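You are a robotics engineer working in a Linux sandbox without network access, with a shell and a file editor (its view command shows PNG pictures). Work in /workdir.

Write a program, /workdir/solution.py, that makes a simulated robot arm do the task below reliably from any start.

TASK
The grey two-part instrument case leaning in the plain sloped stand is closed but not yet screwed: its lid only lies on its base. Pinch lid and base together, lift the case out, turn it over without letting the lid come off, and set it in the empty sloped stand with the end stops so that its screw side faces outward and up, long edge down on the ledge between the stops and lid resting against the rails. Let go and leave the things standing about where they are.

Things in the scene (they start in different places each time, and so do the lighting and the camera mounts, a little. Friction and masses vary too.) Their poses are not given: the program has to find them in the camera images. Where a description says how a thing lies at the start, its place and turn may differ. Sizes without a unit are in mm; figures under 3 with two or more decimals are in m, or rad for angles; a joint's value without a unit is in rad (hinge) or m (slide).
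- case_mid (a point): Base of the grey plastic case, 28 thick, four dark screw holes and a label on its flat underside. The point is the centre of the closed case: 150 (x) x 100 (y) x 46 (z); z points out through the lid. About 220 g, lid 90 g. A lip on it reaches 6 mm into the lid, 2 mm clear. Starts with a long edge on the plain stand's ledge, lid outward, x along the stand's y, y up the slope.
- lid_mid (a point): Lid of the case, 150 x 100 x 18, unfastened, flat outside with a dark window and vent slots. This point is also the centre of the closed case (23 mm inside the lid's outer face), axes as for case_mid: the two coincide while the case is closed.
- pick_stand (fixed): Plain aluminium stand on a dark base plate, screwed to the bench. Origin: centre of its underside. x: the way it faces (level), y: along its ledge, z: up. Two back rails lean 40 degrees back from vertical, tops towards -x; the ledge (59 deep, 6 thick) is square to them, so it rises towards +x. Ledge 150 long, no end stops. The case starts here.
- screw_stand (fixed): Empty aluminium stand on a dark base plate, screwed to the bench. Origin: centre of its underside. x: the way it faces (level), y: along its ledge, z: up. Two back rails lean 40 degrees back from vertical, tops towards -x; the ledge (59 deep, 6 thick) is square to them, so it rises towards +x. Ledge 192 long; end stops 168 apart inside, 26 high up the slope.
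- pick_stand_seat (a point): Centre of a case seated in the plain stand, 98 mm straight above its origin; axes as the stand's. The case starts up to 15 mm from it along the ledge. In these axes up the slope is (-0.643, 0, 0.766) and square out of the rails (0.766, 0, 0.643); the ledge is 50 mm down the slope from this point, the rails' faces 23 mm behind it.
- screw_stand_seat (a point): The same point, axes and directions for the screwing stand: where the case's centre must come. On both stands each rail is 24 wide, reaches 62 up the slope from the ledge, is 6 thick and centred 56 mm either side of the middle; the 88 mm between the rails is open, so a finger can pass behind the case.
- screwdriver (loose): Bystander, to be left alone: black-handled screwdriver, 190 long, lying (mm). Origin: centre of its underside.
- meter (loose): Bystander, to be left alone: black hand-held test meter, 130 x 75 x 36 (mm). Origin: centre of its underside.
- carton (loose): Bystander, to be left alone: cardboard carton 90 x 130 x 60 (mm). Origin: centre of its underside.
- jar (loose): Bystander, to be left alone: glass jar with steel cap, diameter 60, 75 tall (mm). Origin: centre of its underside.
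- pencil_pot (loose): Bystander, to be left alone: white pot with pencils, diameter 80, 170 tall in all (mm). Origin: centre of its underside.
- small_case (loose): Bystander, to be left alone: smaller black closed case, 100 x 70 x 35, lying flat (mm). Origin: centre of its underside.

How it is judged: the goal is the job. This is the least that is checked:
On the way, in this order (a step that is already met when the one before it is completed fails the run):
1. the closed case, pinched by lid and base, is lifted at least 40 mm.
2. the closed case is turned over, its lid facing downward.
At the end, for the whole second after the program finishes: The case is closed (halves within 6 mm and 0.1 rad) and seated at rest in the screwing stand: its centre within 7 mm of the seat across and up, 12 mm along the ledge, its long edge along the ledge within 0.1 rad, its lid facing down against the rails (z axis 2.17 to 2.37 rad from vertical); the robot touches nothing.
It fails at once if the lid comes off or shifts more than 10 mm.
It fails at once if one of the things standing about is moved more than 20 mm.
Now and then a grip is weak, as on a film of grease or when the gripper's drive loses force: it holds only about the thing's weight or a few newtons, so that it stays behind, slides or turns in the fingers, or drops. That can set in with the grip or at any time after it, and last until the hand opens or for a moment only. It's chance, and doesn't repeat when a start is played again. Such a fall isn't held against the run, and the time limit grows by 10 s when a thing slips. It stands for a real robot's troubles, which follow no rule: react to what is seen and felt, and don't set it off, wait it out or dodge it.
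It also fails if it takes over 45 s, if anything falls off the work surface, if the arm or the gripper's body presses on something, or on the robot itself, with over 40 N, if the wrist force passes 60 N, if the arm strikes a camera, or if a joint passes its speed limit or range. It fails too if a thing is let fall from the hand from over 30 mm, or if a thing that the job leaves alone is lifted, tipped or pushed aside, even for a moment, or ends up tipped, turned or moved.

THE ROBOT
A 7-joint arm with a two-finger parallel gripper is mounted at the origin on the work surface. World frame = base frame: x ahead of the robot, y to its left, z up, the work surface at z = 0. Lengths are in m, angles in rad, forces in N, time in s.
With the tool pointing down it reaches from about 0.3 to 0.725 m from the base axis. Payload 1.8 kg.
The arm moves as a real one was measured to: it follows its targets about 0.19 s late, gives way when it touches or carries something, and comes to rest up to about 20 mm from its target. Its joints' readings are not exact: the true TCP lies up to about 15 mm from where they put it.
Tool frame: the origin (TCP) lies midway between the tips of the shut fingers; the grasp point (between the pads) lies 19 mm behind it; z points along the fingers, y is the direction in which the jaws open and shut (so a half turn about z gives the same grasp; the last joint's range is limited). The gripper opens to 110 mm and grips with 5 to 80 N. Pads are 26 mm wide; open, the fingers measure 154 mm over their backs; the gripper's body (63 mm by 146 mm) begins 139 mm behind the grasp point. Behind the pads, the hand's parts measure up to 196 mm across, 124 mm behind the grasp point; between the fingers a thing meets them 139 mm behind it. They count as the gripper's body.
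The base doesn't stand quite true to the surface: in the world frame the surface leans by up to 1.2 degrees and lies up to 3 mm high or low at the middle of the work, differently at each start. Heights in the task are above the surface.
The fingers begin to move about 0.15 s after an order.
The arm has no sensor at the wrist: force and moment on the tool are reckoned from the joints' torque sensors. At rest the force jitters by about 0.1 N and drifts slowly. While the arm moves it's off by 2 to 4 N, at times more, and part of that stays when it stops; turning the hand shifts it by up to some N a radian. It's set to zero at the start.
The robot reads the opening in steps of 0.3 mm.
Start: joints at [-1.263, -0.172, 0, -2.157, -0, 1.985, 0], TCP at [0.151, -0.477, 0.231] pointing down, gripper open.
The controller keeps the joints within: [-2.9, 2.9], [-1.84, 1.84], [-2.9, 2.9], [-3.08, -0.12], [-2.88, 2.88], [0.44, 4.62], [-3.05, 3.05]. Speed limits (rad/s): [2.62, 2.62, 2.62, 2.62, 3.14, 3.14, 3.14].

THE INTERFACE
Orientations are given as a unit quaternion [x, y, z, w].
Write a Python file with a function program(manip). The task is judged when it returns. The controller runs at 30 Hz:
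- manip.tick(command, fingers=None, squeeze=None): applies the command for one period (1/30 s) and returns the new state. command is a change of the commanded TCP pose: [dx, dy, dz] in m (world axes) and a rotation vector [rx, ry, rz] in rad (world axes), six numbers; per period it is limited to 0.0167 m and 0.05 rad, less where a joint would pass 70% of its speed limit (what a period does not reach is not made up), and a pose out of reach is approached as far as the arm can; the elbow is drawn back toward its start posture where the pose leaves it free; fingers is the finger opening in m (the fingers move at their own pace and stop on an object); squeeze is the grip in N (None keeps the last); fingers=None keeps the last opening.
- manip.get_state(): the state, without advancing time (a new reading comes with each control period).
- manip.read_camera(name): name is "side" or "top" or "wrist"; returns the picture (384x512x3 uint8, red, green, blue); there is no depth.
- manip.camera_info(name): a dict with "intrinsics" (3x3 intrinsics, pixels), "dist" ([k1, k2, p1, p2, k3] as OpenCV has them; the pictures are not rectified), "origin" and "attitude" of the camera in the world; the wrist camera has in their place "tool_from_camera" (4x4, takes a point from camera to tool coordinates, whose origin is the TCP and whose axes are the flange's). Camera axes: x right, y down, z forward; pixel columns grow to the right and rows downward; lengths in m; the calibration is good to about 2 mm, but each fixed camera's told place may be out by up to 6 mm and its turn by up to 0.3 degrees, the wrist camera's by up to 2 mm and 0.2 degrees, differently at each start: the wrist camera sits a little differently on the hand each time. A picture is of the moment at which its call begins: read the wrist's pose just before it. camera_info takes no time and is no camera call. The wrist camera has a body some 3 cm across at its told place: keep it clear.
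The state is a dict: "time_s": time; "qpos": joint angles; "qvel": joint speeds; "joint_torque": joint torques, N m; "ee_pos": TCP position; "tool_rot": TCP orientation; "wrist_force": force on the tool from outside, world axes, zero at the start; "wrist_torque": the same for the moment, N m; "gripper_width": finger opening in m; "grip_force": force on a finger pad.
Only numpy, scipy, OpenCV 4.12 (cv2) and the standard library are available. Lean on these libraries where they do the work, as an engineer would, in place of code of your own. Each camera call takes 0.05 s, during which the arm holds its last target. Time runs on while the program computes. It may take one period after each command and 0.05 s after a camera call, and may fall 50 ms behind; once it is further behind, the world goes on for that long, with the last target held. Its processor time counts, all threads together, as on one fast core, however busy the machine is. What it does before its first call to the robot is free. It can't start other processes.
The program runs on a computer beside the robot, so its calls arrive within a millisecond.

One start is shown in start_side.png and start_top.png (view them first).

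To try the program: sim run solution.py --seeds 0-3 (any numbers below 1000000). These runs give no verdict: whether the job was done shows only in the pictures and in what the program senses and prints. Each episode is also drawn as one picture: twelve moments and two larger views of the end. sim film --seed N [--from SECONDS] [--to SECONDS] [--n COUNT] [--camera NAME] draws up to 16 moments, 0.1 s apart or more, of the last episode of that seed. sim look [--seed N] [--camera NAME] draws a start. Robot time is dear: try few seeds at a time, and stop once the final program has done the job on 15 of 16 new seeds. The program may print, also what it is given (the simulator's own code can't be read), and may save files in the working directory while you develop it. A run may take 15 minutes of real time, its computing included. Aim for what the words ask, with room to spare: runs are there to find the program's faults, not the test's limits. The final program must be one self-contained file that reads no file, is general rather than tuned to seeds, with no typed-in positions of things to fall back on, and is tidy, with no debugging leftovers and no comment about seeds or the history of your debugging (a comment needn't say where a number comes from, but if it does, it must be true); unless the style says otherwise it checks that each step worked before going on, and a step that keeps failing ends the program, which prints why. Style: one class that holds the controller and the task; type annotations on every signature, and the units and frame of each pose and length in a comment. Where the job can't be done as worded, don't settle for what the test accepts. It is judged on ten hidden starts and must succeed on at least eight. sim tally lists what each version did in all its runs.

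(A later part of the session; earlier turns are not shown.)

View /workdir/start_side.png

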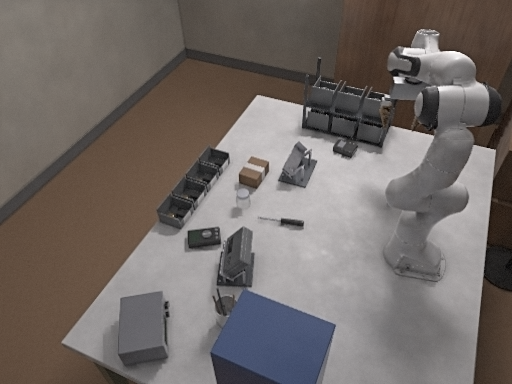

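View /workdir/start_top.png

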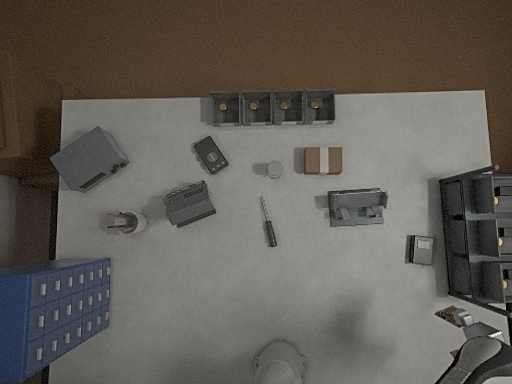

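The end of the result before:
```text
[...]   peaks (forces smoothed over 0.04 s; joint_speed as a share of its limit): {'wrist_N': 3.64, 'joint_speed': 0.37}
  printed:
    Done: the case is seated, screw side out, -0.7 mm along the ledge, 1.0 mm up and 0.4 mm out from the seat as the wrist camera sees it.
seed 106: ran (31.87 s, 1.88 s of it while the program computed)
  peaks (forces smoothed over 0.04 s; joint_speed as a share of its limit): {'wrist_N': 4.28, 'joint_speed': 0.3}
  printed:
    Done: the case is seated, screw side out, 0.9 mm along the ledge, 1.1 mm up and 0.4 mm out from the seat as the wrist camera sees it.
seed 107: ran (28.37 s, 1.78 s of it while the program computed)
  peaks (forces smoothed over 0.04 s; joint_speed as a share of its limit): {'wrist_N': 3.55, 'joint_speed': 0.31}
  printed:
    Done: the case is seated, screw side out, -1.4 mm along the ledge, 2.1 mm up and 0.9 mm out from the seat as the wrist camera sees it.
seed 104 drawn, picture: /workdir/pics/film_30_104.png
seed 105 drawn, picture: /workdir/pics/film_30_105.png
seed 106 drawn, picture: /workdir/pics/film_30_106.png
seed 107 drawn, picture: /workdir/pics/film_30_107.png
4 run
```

```bash
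cd /workdir && sim run solution.py --seeds 108-111
```

```bash
cd /workdir && cat solution.py
```

```text
seed 108: ran (29.17 s, 1.95 s of it while the program computed)
  peaks (forces smoothed over 0.04 s; joint_speed as a share of its limit): {'wrist_N': 4.39, 'joint_speed': 0.42}
  printed:
    Done: the case is seated, screw side out, -0.2 mm along the ledge, 0.9 mm up and 0.3 mm out from the seat as the wrist camera sees it.
seed 109: ran (29.35 s, 1.82 s of it while the program computed)
  peaks (forces smoothed over 0.04 s; joint_speed as a share of its limit): {'wrist_N': 8.19, 'joint_speed': 0.38}
  printed:
    Done: the case is seated, screw side out, 1.2 mm along the ledge, 1.7 mm up and 0.8 mm out from the seat as the wrist camera sees it.
seed 110: ran (30.49 s, 1.82 s of it while the program computed)
  peaks (forces smoothed over 0.04 s; joint_speed as a share of its limit): {'wrist_N': 4.73, 'joint_speed': 0.42}
  printed:
    Done: the case is seated, screw side out, 0.5 mm along the ledge, 0.9 mm up and 0.4 mm out from the seat as the wrist camera sees it.
seed 111: ran (30.62 s, 1.8 s of it while the program computed)
  peaks (forces smoothed over 0.04 s; joint_speed as a share of its limit): {'wrist_N': 11.31, 'joint_speed': 0.49}
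  printed:
    Done: the case is seated, screw side out, -0.9 mm along the ledge, 1.2 mm up and 0.4 mm out from the seat as the wrist camera sees it.
seed 108 drawn, picture: /workdir/pics/film_34_108.png
seed 109 drawn, picture: /workdir/pics/film_34_109.png
seed 110 drawn, picture: /workdir/pics/film_34_110.png
seed 111 drawn, picture: /workdir/pics/film_34_111.png
4 run
```

```text
"""Turn the closed, unscrewed instrument case over and seat it in the screwing stand.

The top camera finds both stands roughly. The wrist camera then measures the stand, the
case and the case in the fingers by fitting box models to the edges in its pictures.

Lengths are in m, angles in rad, forces in N, times in s. A pose is a 4x4 matrix that takes
points from its own frame to the frame named in its comment. Frames:
  world  the robot's base frame, as the joint readings have it
  tool   origin at the TCP, z along the fingers, y across the jaws
  seat   origin at the centre of a seated case, x along the ledge, y up the slope, z out of the rails
  case   origin at its centre, axes those of the seat that it comes from or goes to
A twist is a shift (m) followed by a rotation vector (rad), six numbers.
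"""
from __future__ import annotations

import itertools
from collections import deque
from collections.abc import Iterable
from typing import Any

import cv2
import numpy as np
from numpy.lib.stride_tricks import sliding_window_view
from numpy.typing import ArrayLike
from scipy.spatial.transform import Rotation

Array = np.ndarray
Box = tuple[Array, Array, str]  # pose of the centre, half sizes (m), material
View = dict[str, Any]  # a picture with its lens and its camera's pose in the world
Span = tuple[float, float]  # from, to (m)

# Geometry
LEAN = np.radians(40)  # rad, of the rails from vertical
SEAT = np.array([[0, -np.sin(LEAN), np.cos(LEAN), 0],  # pose of the seat in the stand's frame
                 [1, 0, 0, 0],
                 [0, np.cos(LEAN), np.sin(LEAN), 0.098],
                 [0, 0, 0, 1]])
CASE_HALF = np.array([0.075, 0.050, 0.023])  # m, case frame
PAD_TO_TIP = 0.019  # m, from the grasp point to the TCP along tool z
WRIST_TO_TIP = 0.348  # m, from the last joint to the TCP along tool z
CORNERS = np.array(list(itertools.product((-1.0, 1.0), repeat=3)))

# Motion
PERIOD = 1 / 30  # s
LAG = 6  # periods by which the arm follows its targets
FAST, SLOW, CREEP = 0.35, 0.12, 0.02  # m/s, peak TCP speeds
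TURN_RATE = 1.35  # rad/s, peak
UPRIGHT = 0.35  # rad about seat x: away from a stand the hand leans less, to keep the wrist off the base
VIEW_SLANT = 0.7  # share of the hand's slant that it keeps while it looks at a stand
WRIST_RADIUS = 0.36  # m, least wanted level distance of the wrist from the base axis
WRIST_ROOM = (-0.50, 0.45)  # m, world y between which the wrist is well clear of the furniture at the bench's sides
MAX_SHIFT, MAX_TURN = 0.0165, 0.0495  # m and rad per period, just inside the controller's limits
LOOSE, TIGHT = 0.012, 0.003  # m, how near to its aim the tool must be for a picture, and at a seat

# Grip, forces and retries
OPEN = 0.110  # m, finger opening
SQUEEZE, HARD_SQUEEZE = 55.0, 80.0  # N, at first and once the case has slipped
BUMP, TOUCH = 22.0, 11.0  # N, changes of the wrist force that stop a move near a stand and one into it
ATTEMPTS = 3
TIME_LIMIT, SLIP_ALLOWANCE, RESEAT_TIME = 45.0, 10.0, 13.0  # s

# Vision
MIN_SUPPORT = 0.45  # share of a model's outline that must lie on edges for a fit to count
# How far a guess may be out, as twists in the frame of the thing guessed
ROUGH = np.array([0.015, 0.015, 0.015, 0.02, 0.03, 0.03])
NEAR = np.array([0.004, 0.004, 0.004, 0.008, 0.008, 0.008])


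def pose(position: ArrayLike = (0, 0, 0), rotvec: ArrayLike = (0, 0, 0)) -> Array:
    """Pose from a position (m) and a rotation vector (rad)."""
    result = np.eye(4)
    result[:3, :3] = cv2.Rodrigues(np.asarray(rotvec, float))[0]
    result[:3, 3] = position
    return result


def inverse(frame: Array) -> Array:
    """The opposite transform of a pose."""
    return np.linalg.inv(frame)


def transform(frame: Array, points: Array) -> Array:
    """Points (m) taken from a pose's own frame to its parent frame."""
    return points @ frame[:3, :3].T + frame[:3, 3]


def difference(start: Array, end: Array) -> Array:
    """Twist from one pose to another, in the axes of their common parent frame."""
    turn = Rotation.from_matrix(end[:3, :3] @ start[:3, :3].T)
    return np.r_[end[:3, 3] - start[:3, 3], turn.as_rotvec()]


def displaced(start: Array, twist: Array) -> Array:
    """A pose moved by a twist given in the axes of its parent frame."""
    result = pose(rotvec=twist[3:]) @ start
    result[:3, 3] = start[:3, 3] + twist[:3]
    return result


def offset(start: Array, end: Array) -> Array:
    """Twist from one pose to another, in the first pose's own axes."""
    return difference(np.eye(4), inverse(start) @ end)


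def pinch(side: int, slant: float) -> Array:
    """Pose of the tool in the case frame, for a grasp at the centre with the fingers pointing down the slope.

    The hand slants by `slant` rad towards the end side * x, which is also the camera's side.
    """
    square = np.array([[side, 0, 0, 0], [0, 0, -1, -PAD_TO_TIP], [0, side, 0, 0], [0, 0, 0, 1.0]])
    return pose(rotvec=(0, 0, -side * slant)) @ square


def choose_slant(seats: list[Array], sides: list[int]) -> float:
    """The hand's slant (rad) that leaves the arm most at ease at the given seats (world) and camera sides.

    A hand square to the ledge would fold the wrist against the shoulder at a near stand, and in line
    with the arm it would bring the wrist close to a singularity.
    """
    def strain(slant: float) -> float:
        total = 0.01 * abs(slant - 0.3)
        for seat, side in zip(seats, sides):
            tool = seat @ pinch(side, slant)
            (x, y), (ahead, left) = tool[:2, 3] - WRIST_TO_TIP * tool[:2, 2], tool[:2, 2]  # world
            askew = side * (np.arctan2(y, x) - np.arctan2(left, ahead))  # rad, between the arm and the hand
            total += (30 * max(0, WRIST_RADIUS - np.hypot(x, y)) ** 2 + 60 * (y - np.clip(y, *WRIST_ROOM)) ** 2
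                      + 0.03 * max(0, 0.9 - askew))
        return total

    return min(np.linspace(0.15, 0.55, 17), key=strain)


def is_seated(case: Array, seat: Array, along: float = 0.010) -> bool:
    """Whether a case lies in a seat (both world), at most `along` m off along the ledge."""
    limits = [along, 0.005, 0.005, 0.07, 0.07, 0.07]  # twist, seat frame
    return bool((np.abs(offset(seat, case)) < limits).all())


def box(frame: Array, x: Span, y: Span, z: Span, material: str) -> Box:
    """Box that fills the given spans (m) of a frame."""
    low, high = np.sort([x, y, z]).T
    return frame @ pose((low + high) / 2), (high - low) / 2, material


def placed(frame: Array, model: list[Box]) -> list[Box]:
    """A model's boxes, taken from a pose's own frame to its parent frame."""
    return [(frame @ centre, half, material) for centre, half, material in model]


def stand_model(with_stops: bool) -> list[Box]:
    """A stand in its seat frame (m). Plate, posts and the ledge's edges were measured in pictures."""
    half = 0.096 if with_stops else 0.075
    foot, seat = inverse(SEAT), np.eye(4)
    model = [box(foot, (-0.0535, 0.076), (-half, half), (0, 0.0075), "dark"),
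             box(seat, (-half, half), (-0.056, -0.050), (-0.029, 0.0325), "metal")]
    for end in (-1, 1):
        model.append(box(foot, (-0.0297, -0.0217), (end * 0.046, end * 0.066), (0.0075, 0.073), "metal"))
        model.append(box(seat, (end * 0.044, end * 0.068), (-0.050, 0.012), (-0.029, -0.023), "metal"))
        if with_stops:
            model.append(box(seat, (end * 0.084, end * 0.090), (-0.050, -0.024), (-0.023, 0.0325), "metal"))
    return model


# Models, in the seat or case frame (m); the lid's dark window was measured in a picture
PICK_STAND, SCREW_STAND = stand_model(False), stand_model(True)
BARE_CASE = [(np.eye(4), CASE_HALF, "case")]
LID_OUT_CASE = BARE_CASE + [box(np.eye(4), (-0.060, 0.010), (-0.037, -0.007), (0.0229, 0.0232), "dark")]
CASE_COVER = [(np.eye(4), CASE_HALF + 0.003, "cover")]


def project(view: View, points: Array) -> Array:
    """Pixels (column, row) of world points (m)."""
    scaled = transform(inverse(view["camera"]), points) @ view["intrinsics"].T
    return scaled[..., :2] / scaled[..., 2:]


def in_picture(view: View, pixels: Array) -> Array:
    """Which pixels lie clear of the picture's border."""
    return ((pixels > 4) & (pixels < np.array(view["image"].shape[1::-1]) - 5)).all(1)


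def cast(eye: Array, points: Array, boxes: list[Box]) -> tuple[Array, Array]:
    """For rays from the eye through points (world, m): the first box hit, and at what share of the way.

    A ray that hits nothing gets the index len(boxes).
    """
    share = np.full((len(boxes) + 1, len(points)), np.inf)
    share[-1] = 1e3
    for index, (centre, half, _) in enumerate(boxes):
        start = ((eye - centre[:3, 3]) @ centre[:3, :3])[:, None]
        rays = centre[:3, :3].T @ (points - eye).T + 1e-12
        low, high = (-half[:, None] - start) / rays, (half[:, None] - start) / rays
        enter, leave = np.minimum(low, high).max(0), np.maximum(low, high).min(0)
        share[index] = np.where((enter > 0) & (enter < leave), enter, np.inf)
    return share.argmin(0), share.min(0)


def outline(view: View, target: list[Box], cover: list[Box], spacing: float) -> tuple[Array, Array, Array]:
    """Points (world, m) every `spacing` m on the target's visible edges, with image normals and polarity.

    Polarity is 1 or -1 where the picture should brighten or darken along the normal, else 0.
    """
    points, tangents = [], []
    for (centre, half, _), axis in itertools.product(target, range(3)):
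        count = int(2 * half[axis] / spacing + 0.5)
        local = np.repeat(CORNERS[CORNERS[:, axis] > 0], count, axis=0)
        local[:, axis] = np.tile((2 * np.arange(count) + 1) / max(count, 1) - 1, 4)
        points.append(transform(centre, local * half))
        tangents.append(np.tile(centre[:3, axis], (len(local), 1)))
    points, tangents = np.vstack(points), np.vstack(tangents)
    eye, boxes = view["camera"][:3, 3], target + cover
    across = np.cross(tangents, points - eye)
    across *= 0.0006 / np.linalg.norm(across, axis=1, keepdims=True)
    materials = np.array([material for _, _, material in boxes] + ["bench"])
    behind, ahead = (materials[cast(eye, points + way * across, boxes)[0]] for way in (-1, 1))
    keep = (cast(eye, points, boxes)[1] > 0.997) & ((behind != ahead) | (behind == "case"))
    if not keep.any():
        return np.empty((0, 3)), np.empty((0, 2)), np.empty(0)
    polarity = ((behind == "dark").astype(float) - (ahead == "dark"))[keep]
    points = points[keep]
    pixels = project(view, points)
    along = project(view, points + 0.001 * tangents[keep]) - pixels
    normals = along[:, ::-1] * [-1, 1] / np.linalg.norm(along, axis=1, keepdims=True)
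    normals *= np.sign(((project(view, points + across[keep]) - pixels) * normals).sum(1, keepdims=True))
    inside = in_picture(view, pixels)
    return points[inside], normals[inside], polarity[inside]


def edge_maps(view: View, reach: int) -> Array:
    """Edge strength by direction (16 signed, then 8 unsigned), in windows of +-reach pixels about each pixel."""
    grey = np.log(view["image"].mean(2) + 0.15)
    size, angle = cv2.cartToPolar(*(cv2.Sobel(grey, cv2.CV_32F, *d, scale=1 / 8) for d in ((1, 0), (0, 1))))
    strength = size / (size + 0.04)
    maps = []
    for sector in range(16):
        agreement = cv2.pow(np.maximum(np.cos(angle - np.float32(sector * np.pi / 8)), 0), 8)
        maps.append(cv2.GaussianBlur(strength * agreement, (0, 0), 0.8))
    maps += [np.maximum(maps[sector], maps[sector + 8]) for sector in range(8)]
    padded = np.pad(maps, ((0, 0), (reach, reach), (reach, reach)))
    return sliding_window_view(padded, (2 * reach + 1, 2 * reach + 1), axis=(1, 2))


def slide(view: View, maps: Array, model: list[Box], cover: list[Box], guess: Array,
          plane: Array) -> tuple[float, Array]:
    """Best score and pose (world) of a model shifted from a guess along the two world directions of `plane`."""
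    points, normals, polarity = outline(view, placed(guess, model), cover, 0.008)
    if len(points) < 10:
        return 0.0, guess
    column, row = np.rint(project(view, points)).astype(int).T
    sector = np.rint(np.arctan2(normals[:, 1], normals[:, 0]) * 8 / np.pi).astype(int)
    layer = np.where(polarity == 0, 16 + sector % 8, (sector + 8 * (polarity < 0)) % 16)
    scores = maps[layer, row, column].mean(0)
    _, score, _, where = cv2.minMaxLoc(scores)
    middle = points.mean(0)
    slope = (project(view, middle + 0.001 * plane) - project(view, middle)).T / 0.001
    return score, pose(np.linalg.solve(slope, np.array(where) - len(scores) // 2) @ plane) @ guess


def best(candidates: Iterable[tuple[float, Array]]) -> tuple[float, Array]:
    """The (score, pose) pair with the highest score."""
    return max(candidates, key=lambda candidate: candidate[0])


def search_bench(view: View, maps: Array, model: list[Box]) -> list[tuple[float, Array]]:
    """Scores and seat poses (world) of the best match of a stand in each part of the arm's reach."""
    level, found = np.eye(3)[:2], []
    for x, y in itertools.product((0.45, 0.60), np.linspace(-0.3, 0.3, 5)):  # m, world
        _, rough = best(slide(view, maps, model, [], pose((x, y, 0), (0, 0, heading)) @ SEAT, level)
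                        for heading in np.radians(np.arange(-48, 49, 8)))
        found.append(best(slide(view, maps, model, [], displaced(rough, np.r_[np.zeros(5), turn]), level)
                          for turn in np.radians([-5, -2.5, 0, 2.5, 5])))
    return found


def sample(image: Array, pixels: Array) -> Array:
    """A picture's values at a 2-D array of pixels, interpolated; zero outside it."""
    return cv2.remap(image, pixels.astype(np.float32), None, cv2.INTER_LINEAR)


def match_edges(image: Array, pixels: Array, normals: Array, polarity: Array, reach: float) -> tuple[Array, Array]:
    """Distance (pixels) along each normal to the strongest edge within reach, and its weight from 0 to 1."""
    steps = np.arange(-reach - 1, reach + 1.25, 0.5)
    profile = sample(image, pixels[:, None] + steps[None, :, None] * normals[:, None])
    change, steps = profile[:, 4:] - profile[:, :-4], steps[2:-2]
    strength = np.where(polarity[:, None] == 0, np.sqrt((change ** 2).mean(2)),
                        np.maximum(polarity[:, None] * change.mean(2), 0))
    index = (strength * np.exp(-0.5 * (steps / reach) ** 2)).argmax(1).clip(1, len(steps) - 2)
    before, peak, after = (strength[np.arange(len(index)), index + k] for k in (-1, 0, 1))
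    shift = steps[index] + 0.25 * np.clip((before - after) / np.minimum(before - 2 * peak + after, -1e-6), -2, 2)
    return shift, np.clip((peak - 0.015) / 0.08, 0, 1) * (np.abs(shift) < reach - 0.4)


def fit(view: View, model: list[Box], cover: list[Box], guess: Array, spread: Array,
        furthest: float = 8) -> tuple[float, Array]:
    """Fit a model to edges up to `furthest` pixels off: the share of its outline confirmed, and its pose (world)."""
    support, frame = 0.0, guess
    for reach in np.minimum((8, 6, 4, 3, 2.5), furthest):  # pixels
< truncated lines 298-426 >
...ef carry(self, case: Array, speed: float, **options: float) -> bool:
        """Move the held case to a pose (world); options and result as for move."""
        return self.held is not None and self.move(case @ inverse(self.held), speed, **options)

    def wait(self, periods: int) -> None:
        """Hold the aim for some control periods."""
        for _ in range(periods):
            self.tick(self.aim)

    def settle(self, tolerance: float) -> None:
        """Trim the command until the tool rests within `tolerance` m of its aim, or for a second at most."""
        weights = np.array([1, 1, 1, 0.1, 0.1, 0.1])  # a rad counts as 0.1 m
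        self.wait(LAG)
        for _ in range(30):
            before = self.tool()
            close = np.linalg.norm(weights * difference(before, self.aim)) < tolerance
            self.tick(self.aim, 0.0 if close else 0.09)
            if close and np.linalg.norm(weights * difference(before, self.tool())) < 0.0003:
                return
        if np.linalg.norm(weights * difference(self.tool(), self.aim)) > 0.025:
            raise RuntimeError("the arm does not reach its target")

    def work_fingers(self, opening: float) -> None:
        """Order a finger opening (m) and wait until the fingers have stopped."""
        widths = deque(maxlen=5)
        for count in range(75):
            self.tick(self.aim, fingers=opening)
            widths.append(self.state["gripper_width"])
            if count > 10 and np.ptp(widths) < 0.0005:
                break

    # Perception

    def look(self, name: str = "wrist") -> View:
        """Take a picture and rectify it; its smoothed copy is scaled to a median brightness of 1."""
        self.state = self.manip.get_state()
        picture, info = self.manip.read_camera(name), self.manip.camera_info(name)
        intrinsics = np.asarray(info["intrinsics"])
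        raw = cv2.undistort(np.ascontiguousarray(picture), intrinsics, np.asarray(info["dist"]))
        image = cv2.GaussianBlur(raw.astype(np.float32), (0, 0), 0.7)
        if "tool_from_camera" in info:
            camera = self.tool() @ info["tool_from_camera"]
        else:
            camera = pose(info["origin"], Rotation.from_quat(info["attitude"]).as_rotvec())
        return {"raw": raw, "image": image / np.median(image[::8, ::8]), "camera": camera, "intrinsics": intrinsics}

    def cover(self) -> list[Box]:
        """Boxes (world) around the fingers, which hide things from the wrist camera."""
        inner = self.state["gripper_width"] / 2 - 0.002  # m, tool y
        return [box(self.tool(), (-0.016, 0.016), (way * inner, way * (inner + 0.045)), (-0.160, 0.002), "cover")
                for way in (-1, 1)]

    def find_stands(self) -> tuple[Array, Array]:
        """Rough poses (world) of the seats of the plain and of the screwing stand, from the top camera."""
        for _ in range(ATTEMPTS):
            view = self.look("top")
            maps = edge_maps(view, 26)
            pairs = itertools.product(search_bench(view, maps, PICK_STAND + LID_OUT_CASE),
                                      search_bench(view, maps, SCREW_STAND))
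            apart = [(a, b) for a, b in pairs if np.linalg.norm(difference(a[1], b[1])[:3]) > 0.15]  # m
            (full_score, full), (empty_score, empty) = max(apart, key=lambda pair: pair[0][0] + pair[1][0])
            if min(full_score, empty_score) > 0.22:
                return full, empty
        raise RuntimeError("the top camera does not show both stands")

    def locate(self, name: str, models: list[list[Box]], seat: Array) -> tuple[View, Array, int]:
        """Find a stand under the wrist camera from a seat pose (world) that may be some cm out.

        Returns the picture, the seat's pose (world) and which of the alternative models fits.
        """
        for _ in range(ATTEMPTS):
            self.settle(LOOSE)
            view, cover = self.look(), self.cover()
            maps, axes = edge_maps(view, 45), view["camera"][:3, :3].T
            guesses = [displaced(seat, np.r_[depth * axes[2], 0, 0, turn])
                       for depth in (-0.012, 0, 0.012) for turn in (-0.05, 0, 0.05)]  # m along the view, rad about z
            starts = [best(slide(view, maps, model, cover, guess, axes[:2]) for guess in guesses) for model in models]
            index = int(np.argmax([score for score, _ in starts]))
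            support, found = fit(view, models[index], cover, starts[index][1], ROUGH)
            if support > MIN_SUPPORT:
                return view, found, index
            seat = found
        raise RuntimeError(f"the wrist camera does not find {name}")

    def locate_case(self, stand: list[Box], shape: list[Box], seat: Array) -> tuple[Array, Array]:
        """Poses (world) of a stand's seat and of the case lying in it, from a rough pose of the seat (world)."""
        places = [pose((x, 0, 0)) for x in np.linspace(-0.015, 0.015, 7)]  # of the case, seat frame
        view, seat, index = self.locate("the case in its stand", [stand + placed(p, shape) for p in places], seat)
        support, case = fit(view, shape, self.cover() + placed(seat, stand), seat @ places[index], NEAR, 5)
        if support < MIN_SUPPORT:
            _, case, _ = self.locate("the case", [shape], case)
        return seat, case

    def track_seat(self, view: View, stand: list[Box], seat: Array, case: Array) -> Array:
        """A stand's seat (world), measured anew past the case (world); the last value if too little of it shows."""
        cover, maps, axes = self.cover() + placed(case, CASE_COVER), edge_maps(view, 18), view["camera"][:3, :3].T
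        _, start = best(slide(view, maps, stand, cover, pose(depth * axes[2]) @ seat, axes[:2])
                        for depth in (-0.004, 0, 0.004))  # m along the view
        support, found = fit(view, stand, cover, start, NEAR, 5)
        return found if support > MIN_SUPPORT else seat

    def measure_held(self, view: View, case: Array) -> None:
        """Note where the case sits in the fingers, just after they closed on it where it lay (world)."""
        nominal = self.tool() @ inverse(pinch(self.side, self.slant))  # pose of the case, world
        x, y, _, _, _, turn = offset(nominal, case)
        twists = twist_grid(x, y + np.linspace(-0.004, 0.004, 9), np.linspace(-0.004, 0.004, 41),
                            0, np.linspace(-0.012, 0.012, 9), turn)
        _, _, found = search_pinched(view, nominal, self.side, twists, 0.012, False)
        self.held = inverse(self.tool()) @ found

    def grip_holds(self, view: View, clear: bool) -> bool:
        """Measure the case in the fingers, `clear` of the stands or not; False if it has slipped or is gone."""
        if self.held is None:
            return False
        before = self.tool() @ self.held  # pose of the case, world
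        twists = twist_grid(0, np.arange(-70, 11) * 0.001, 0, 0, 0, np.arange(-35, 36) * 0.02)
        unmoved, score, case = search_pinched(view, before, self.side, twists, 0.045, clear)
        slip = offset(before, case)  # twist, case frame
        if score < unmoved + (0.03 if clear else 0.08):
            return True
        self.held = inverse(self.tool()) @ case
        if np.linalg.norm(slip[:2]) < 0.006 and abs(slip[5]) < 0.08:
            return True
        print("The case has slipped in the fingers.")
        self.has_slipped = True
        return False

    def watch(self, seat: Array, clear: bool) -> Array:
        """Measure anew both the held case and the screwing stand's seat (world), which is returned."""
        view = self.look()
        self.grip_holds(view, clear)
        return seat if self.held is None else self.track_seat(view, SCREW_STAND, seat, self.tool() @ self.held)

    # Task

    def viewpoint(self, seat: Array, height: float = 0.0, distance: float = 0.125) -> Array:
        """Tool pose (world) that points at the spot `height` m up from a seat (world), from `distance` m away."""
        hand = pinch(self.side, VIEW_SLANT * self.slant) @ pose((0, 0, -distance - PAD_TO_TIP))  # case frame
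        return seat @ pose((0, height, 0), (UPRIGHT, 0, 0)) @ hand

    def let_go(self) -> None:
        """Open the fingers."""
        self.held = None
        self.work_fingers(OPEN)
        if self.state["gripper_width"] < OPEN - 0.02:
            raise RuntimeError("the fingers do not open")

    def withdraw(self, seat: Array) -> None:
        """Open the fingers and draw them back to the viewpoint over a seat (world)."""
        self.let_go()
        self.move(self.viewpoint(seat), SLOW)

    def grasp(self, stand: list[Box], seat: Array, case: Array) -> tuple[Array, Array]:
        """Pinch the case that lies in a stand; `held` is set if that worked.

        Takes the poses (world) of the seat and the case, and returns them as seen from close by.
        """
        lie = inverse(seat) @ case  # pose of the case, seat frame
        if is_seated(case, seat, 0.025):
            lie = pose((lie[0, 3], 0, 0))
        grip = pinch(self.side, self.slant)  # pose of the tool, case frame
        for _ in range(ATTEMPTS):
            if not self.move(seat @ lie @ grip, SLOW, limit=BUMP):
                return seat, case
            self.settle(TIGHT)
            seat = self.track_seat(self.look(), stand, seat, seat @ lie)
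            miss = offset(seat @ lie, self.tool() @ inverse(grip))  # twist, case frame
            if (np.abs(miss[:3]) < [0.008, 0.008, 0.003]).all():
                break
        self.work_fingers(0.0)
        if abs(self.state["gripper_width"] - 2 * CASE_HALF[2]) < 0.005:
            self.measure_held(self.look(), seat @ lie)
        return seat, seat @ lie

    def lift(self, rest: Array) -> bool:
        """Lift the case clear of where it lay (world); False as soon as the grip is seen or felt to be weak."""
        for station, clear in ((RAISED, False), (ABOVE, True)):
            moved = self.carry(rest @ station, SLOW, limit=BUMP)
            self.wait(LAG)
            if not (self.grip_holds(self.look(), clear) and moved and self.state["grip_force"] > SQUEEZE / 2):
                return False
        return True

    def press_home(self, seat: Array) -> None:
        """Press the case, already nearly home, lightly onto the rails and then the ledge of a seat (world)."""
        self.carry(seat @ ON_RAILS, 2 * CREEP, gain=0.0, limit=TOUCH / 2)
        self.carry(seat @ ON_LEDGE, CREEP, gain=0.0, limit=TOUCH / 2)
        self.wait(2 * LAG)

    def put_back(self, rest: Array) -> bool:
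        """Return the case to where it lay (world); True if it is seen to be there."""
        self.carry(rest @ NEARLY_HOME, SLOW, limit=BUMP)
        self.wait(LAG)
        self.press_home(rest)
        self.grip_holds(self.look(), False)
        return self.held is not None and is_seated(self.tool() @ self.held, rest)

    def pick_up(self, seat: Array) -> None:
        """Take the case out of the plain stand (rough seat pose, world), gripping anew after a miss or a slip."""
        seat, case = self.locate_case(PICK_STAND, LID_OUT_CASE, seat)
        for _ in range(ATTEMPTS):
            seat, case = self.grasp(PICK_STAND, seat, case)
            if self.lift(case):
                return
            print("The grip is no good; gripping anew.")
            if self.put_back(case):
                self.let_go()
            else:
                self.withdraw(seat)
                seat, case = self.locate_case(PICK_STAND, LID_OUT_CASE, seat)
        raise RuntimeError("the case cannot be lifted with a firm grip")

    def turn_over(self, seat: Array) -> None:
        """Carry the case to above a seat (world), turning it half about the fingers on the way."""
        self.side = -self.side
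        self.held = self.held @ pose(rotvec=(0, np.pi, 0))
        if not self.carry(seat @ ABOVE, FAST, spin=-self.side * np.pi, rise=0.025):
            raise RuntimeError("the case fell between the stands, where lid and base cannot be pinched again")

    def set_down(self, seat: Array) -> Array:
        """Lower the case between the stops until it is seated or lost; returns the seat as last seen (world)."""
        for _ in range(ATTEMPTS):
            self.settle(LOOSE)
            for station in (OVER_STOPS, NEARLY_HOME):
                seat = self.watch(seat, True)
                if not self.carry(seat @ station, SLOW / 1.5, limit=TOUCH):
                    break
                self.settle(TIGHT)
            else:
                seat = self.watch(seat, False)
                self.press_home(seat)
            seat = self.watch(seat, False)
            if self.held is None or is_seated(self.tool() @ self.held, seat):
                return seat
            print("The case did not come down onto its seat; lifting it to try again.")
            self.carry(seat @ OVER_STOPS, SLOW)
        raise RuntimeError("the case does not go down between the stops")

    def place(self, seat: Array) -> None:
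        """Leave the case seated in the screwing stand (seat pose, world), gripping it again if it lies badly."""
        for _ in range(ATTEMPTS):
            seat = self.set_down(seat)
            self.withdraw(seat)
            seat, case = self.locate_case(SCREW_STAND, BARE_CASE, seat)
            if is_seated(case, seat):
                along, up, out = 1000 * offset(seat, case)[:3]  # mm, seat frame
                print(f"Done: the case is seated, screw side out, {along:.1f} mm along the ledge, "
                      f"{up:.1f} mm up and {out:.1f} mm out from the seat as the wrist camera sees it.")
                return
            if self.state["time_s"] + RESEAT_TIME > TIME_LIMIT + SLIP_ALLOWANCE * self.has_slipped:
                break
            print("The case lies badly in the stand; gripping it to seat it again.")
            seat, case = self.grasp(SCREW_STAND, seat, case)
            self.carry(case @ OVER_STOPS, SLOW)
        raise RuntimeError("the case does not lie seated in the screwing stand")

    def run(self) -> None:
        """Do the whole job."""
        source, target = self.find_stands()  # seats, world
        # At each stand the camera is on the side away from the other one, where the last joint has most room.
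        self.side = 1 if target[1, 3] > source[1, 3] else -1
        self.slant = choose_slant([target, source], [self.side, -self.side])
        self.move(self.viewpoint(target, -0.040, 0.160), FAST, spin=-self.side * np.pi / 2, rise=0.05)
        _, target, _ = self.locate("the screwing stand", [SCREW_STAND], target)
        self.side = -self.side
        self.move(self.viewpoint(source), FAST, spin=-self.side * np.pi, rise=0.05)
        self.pick_up(source)
        self.turn_over(target)
        self.place(target)


def program(manip: Any) -> None:
    """Entry point: do the job, or say why it was given up."""
    try:
        CaseTurner(manip).run()
    except RuntimeError as reason:
        print(f"Stopped: {reason}.")
```

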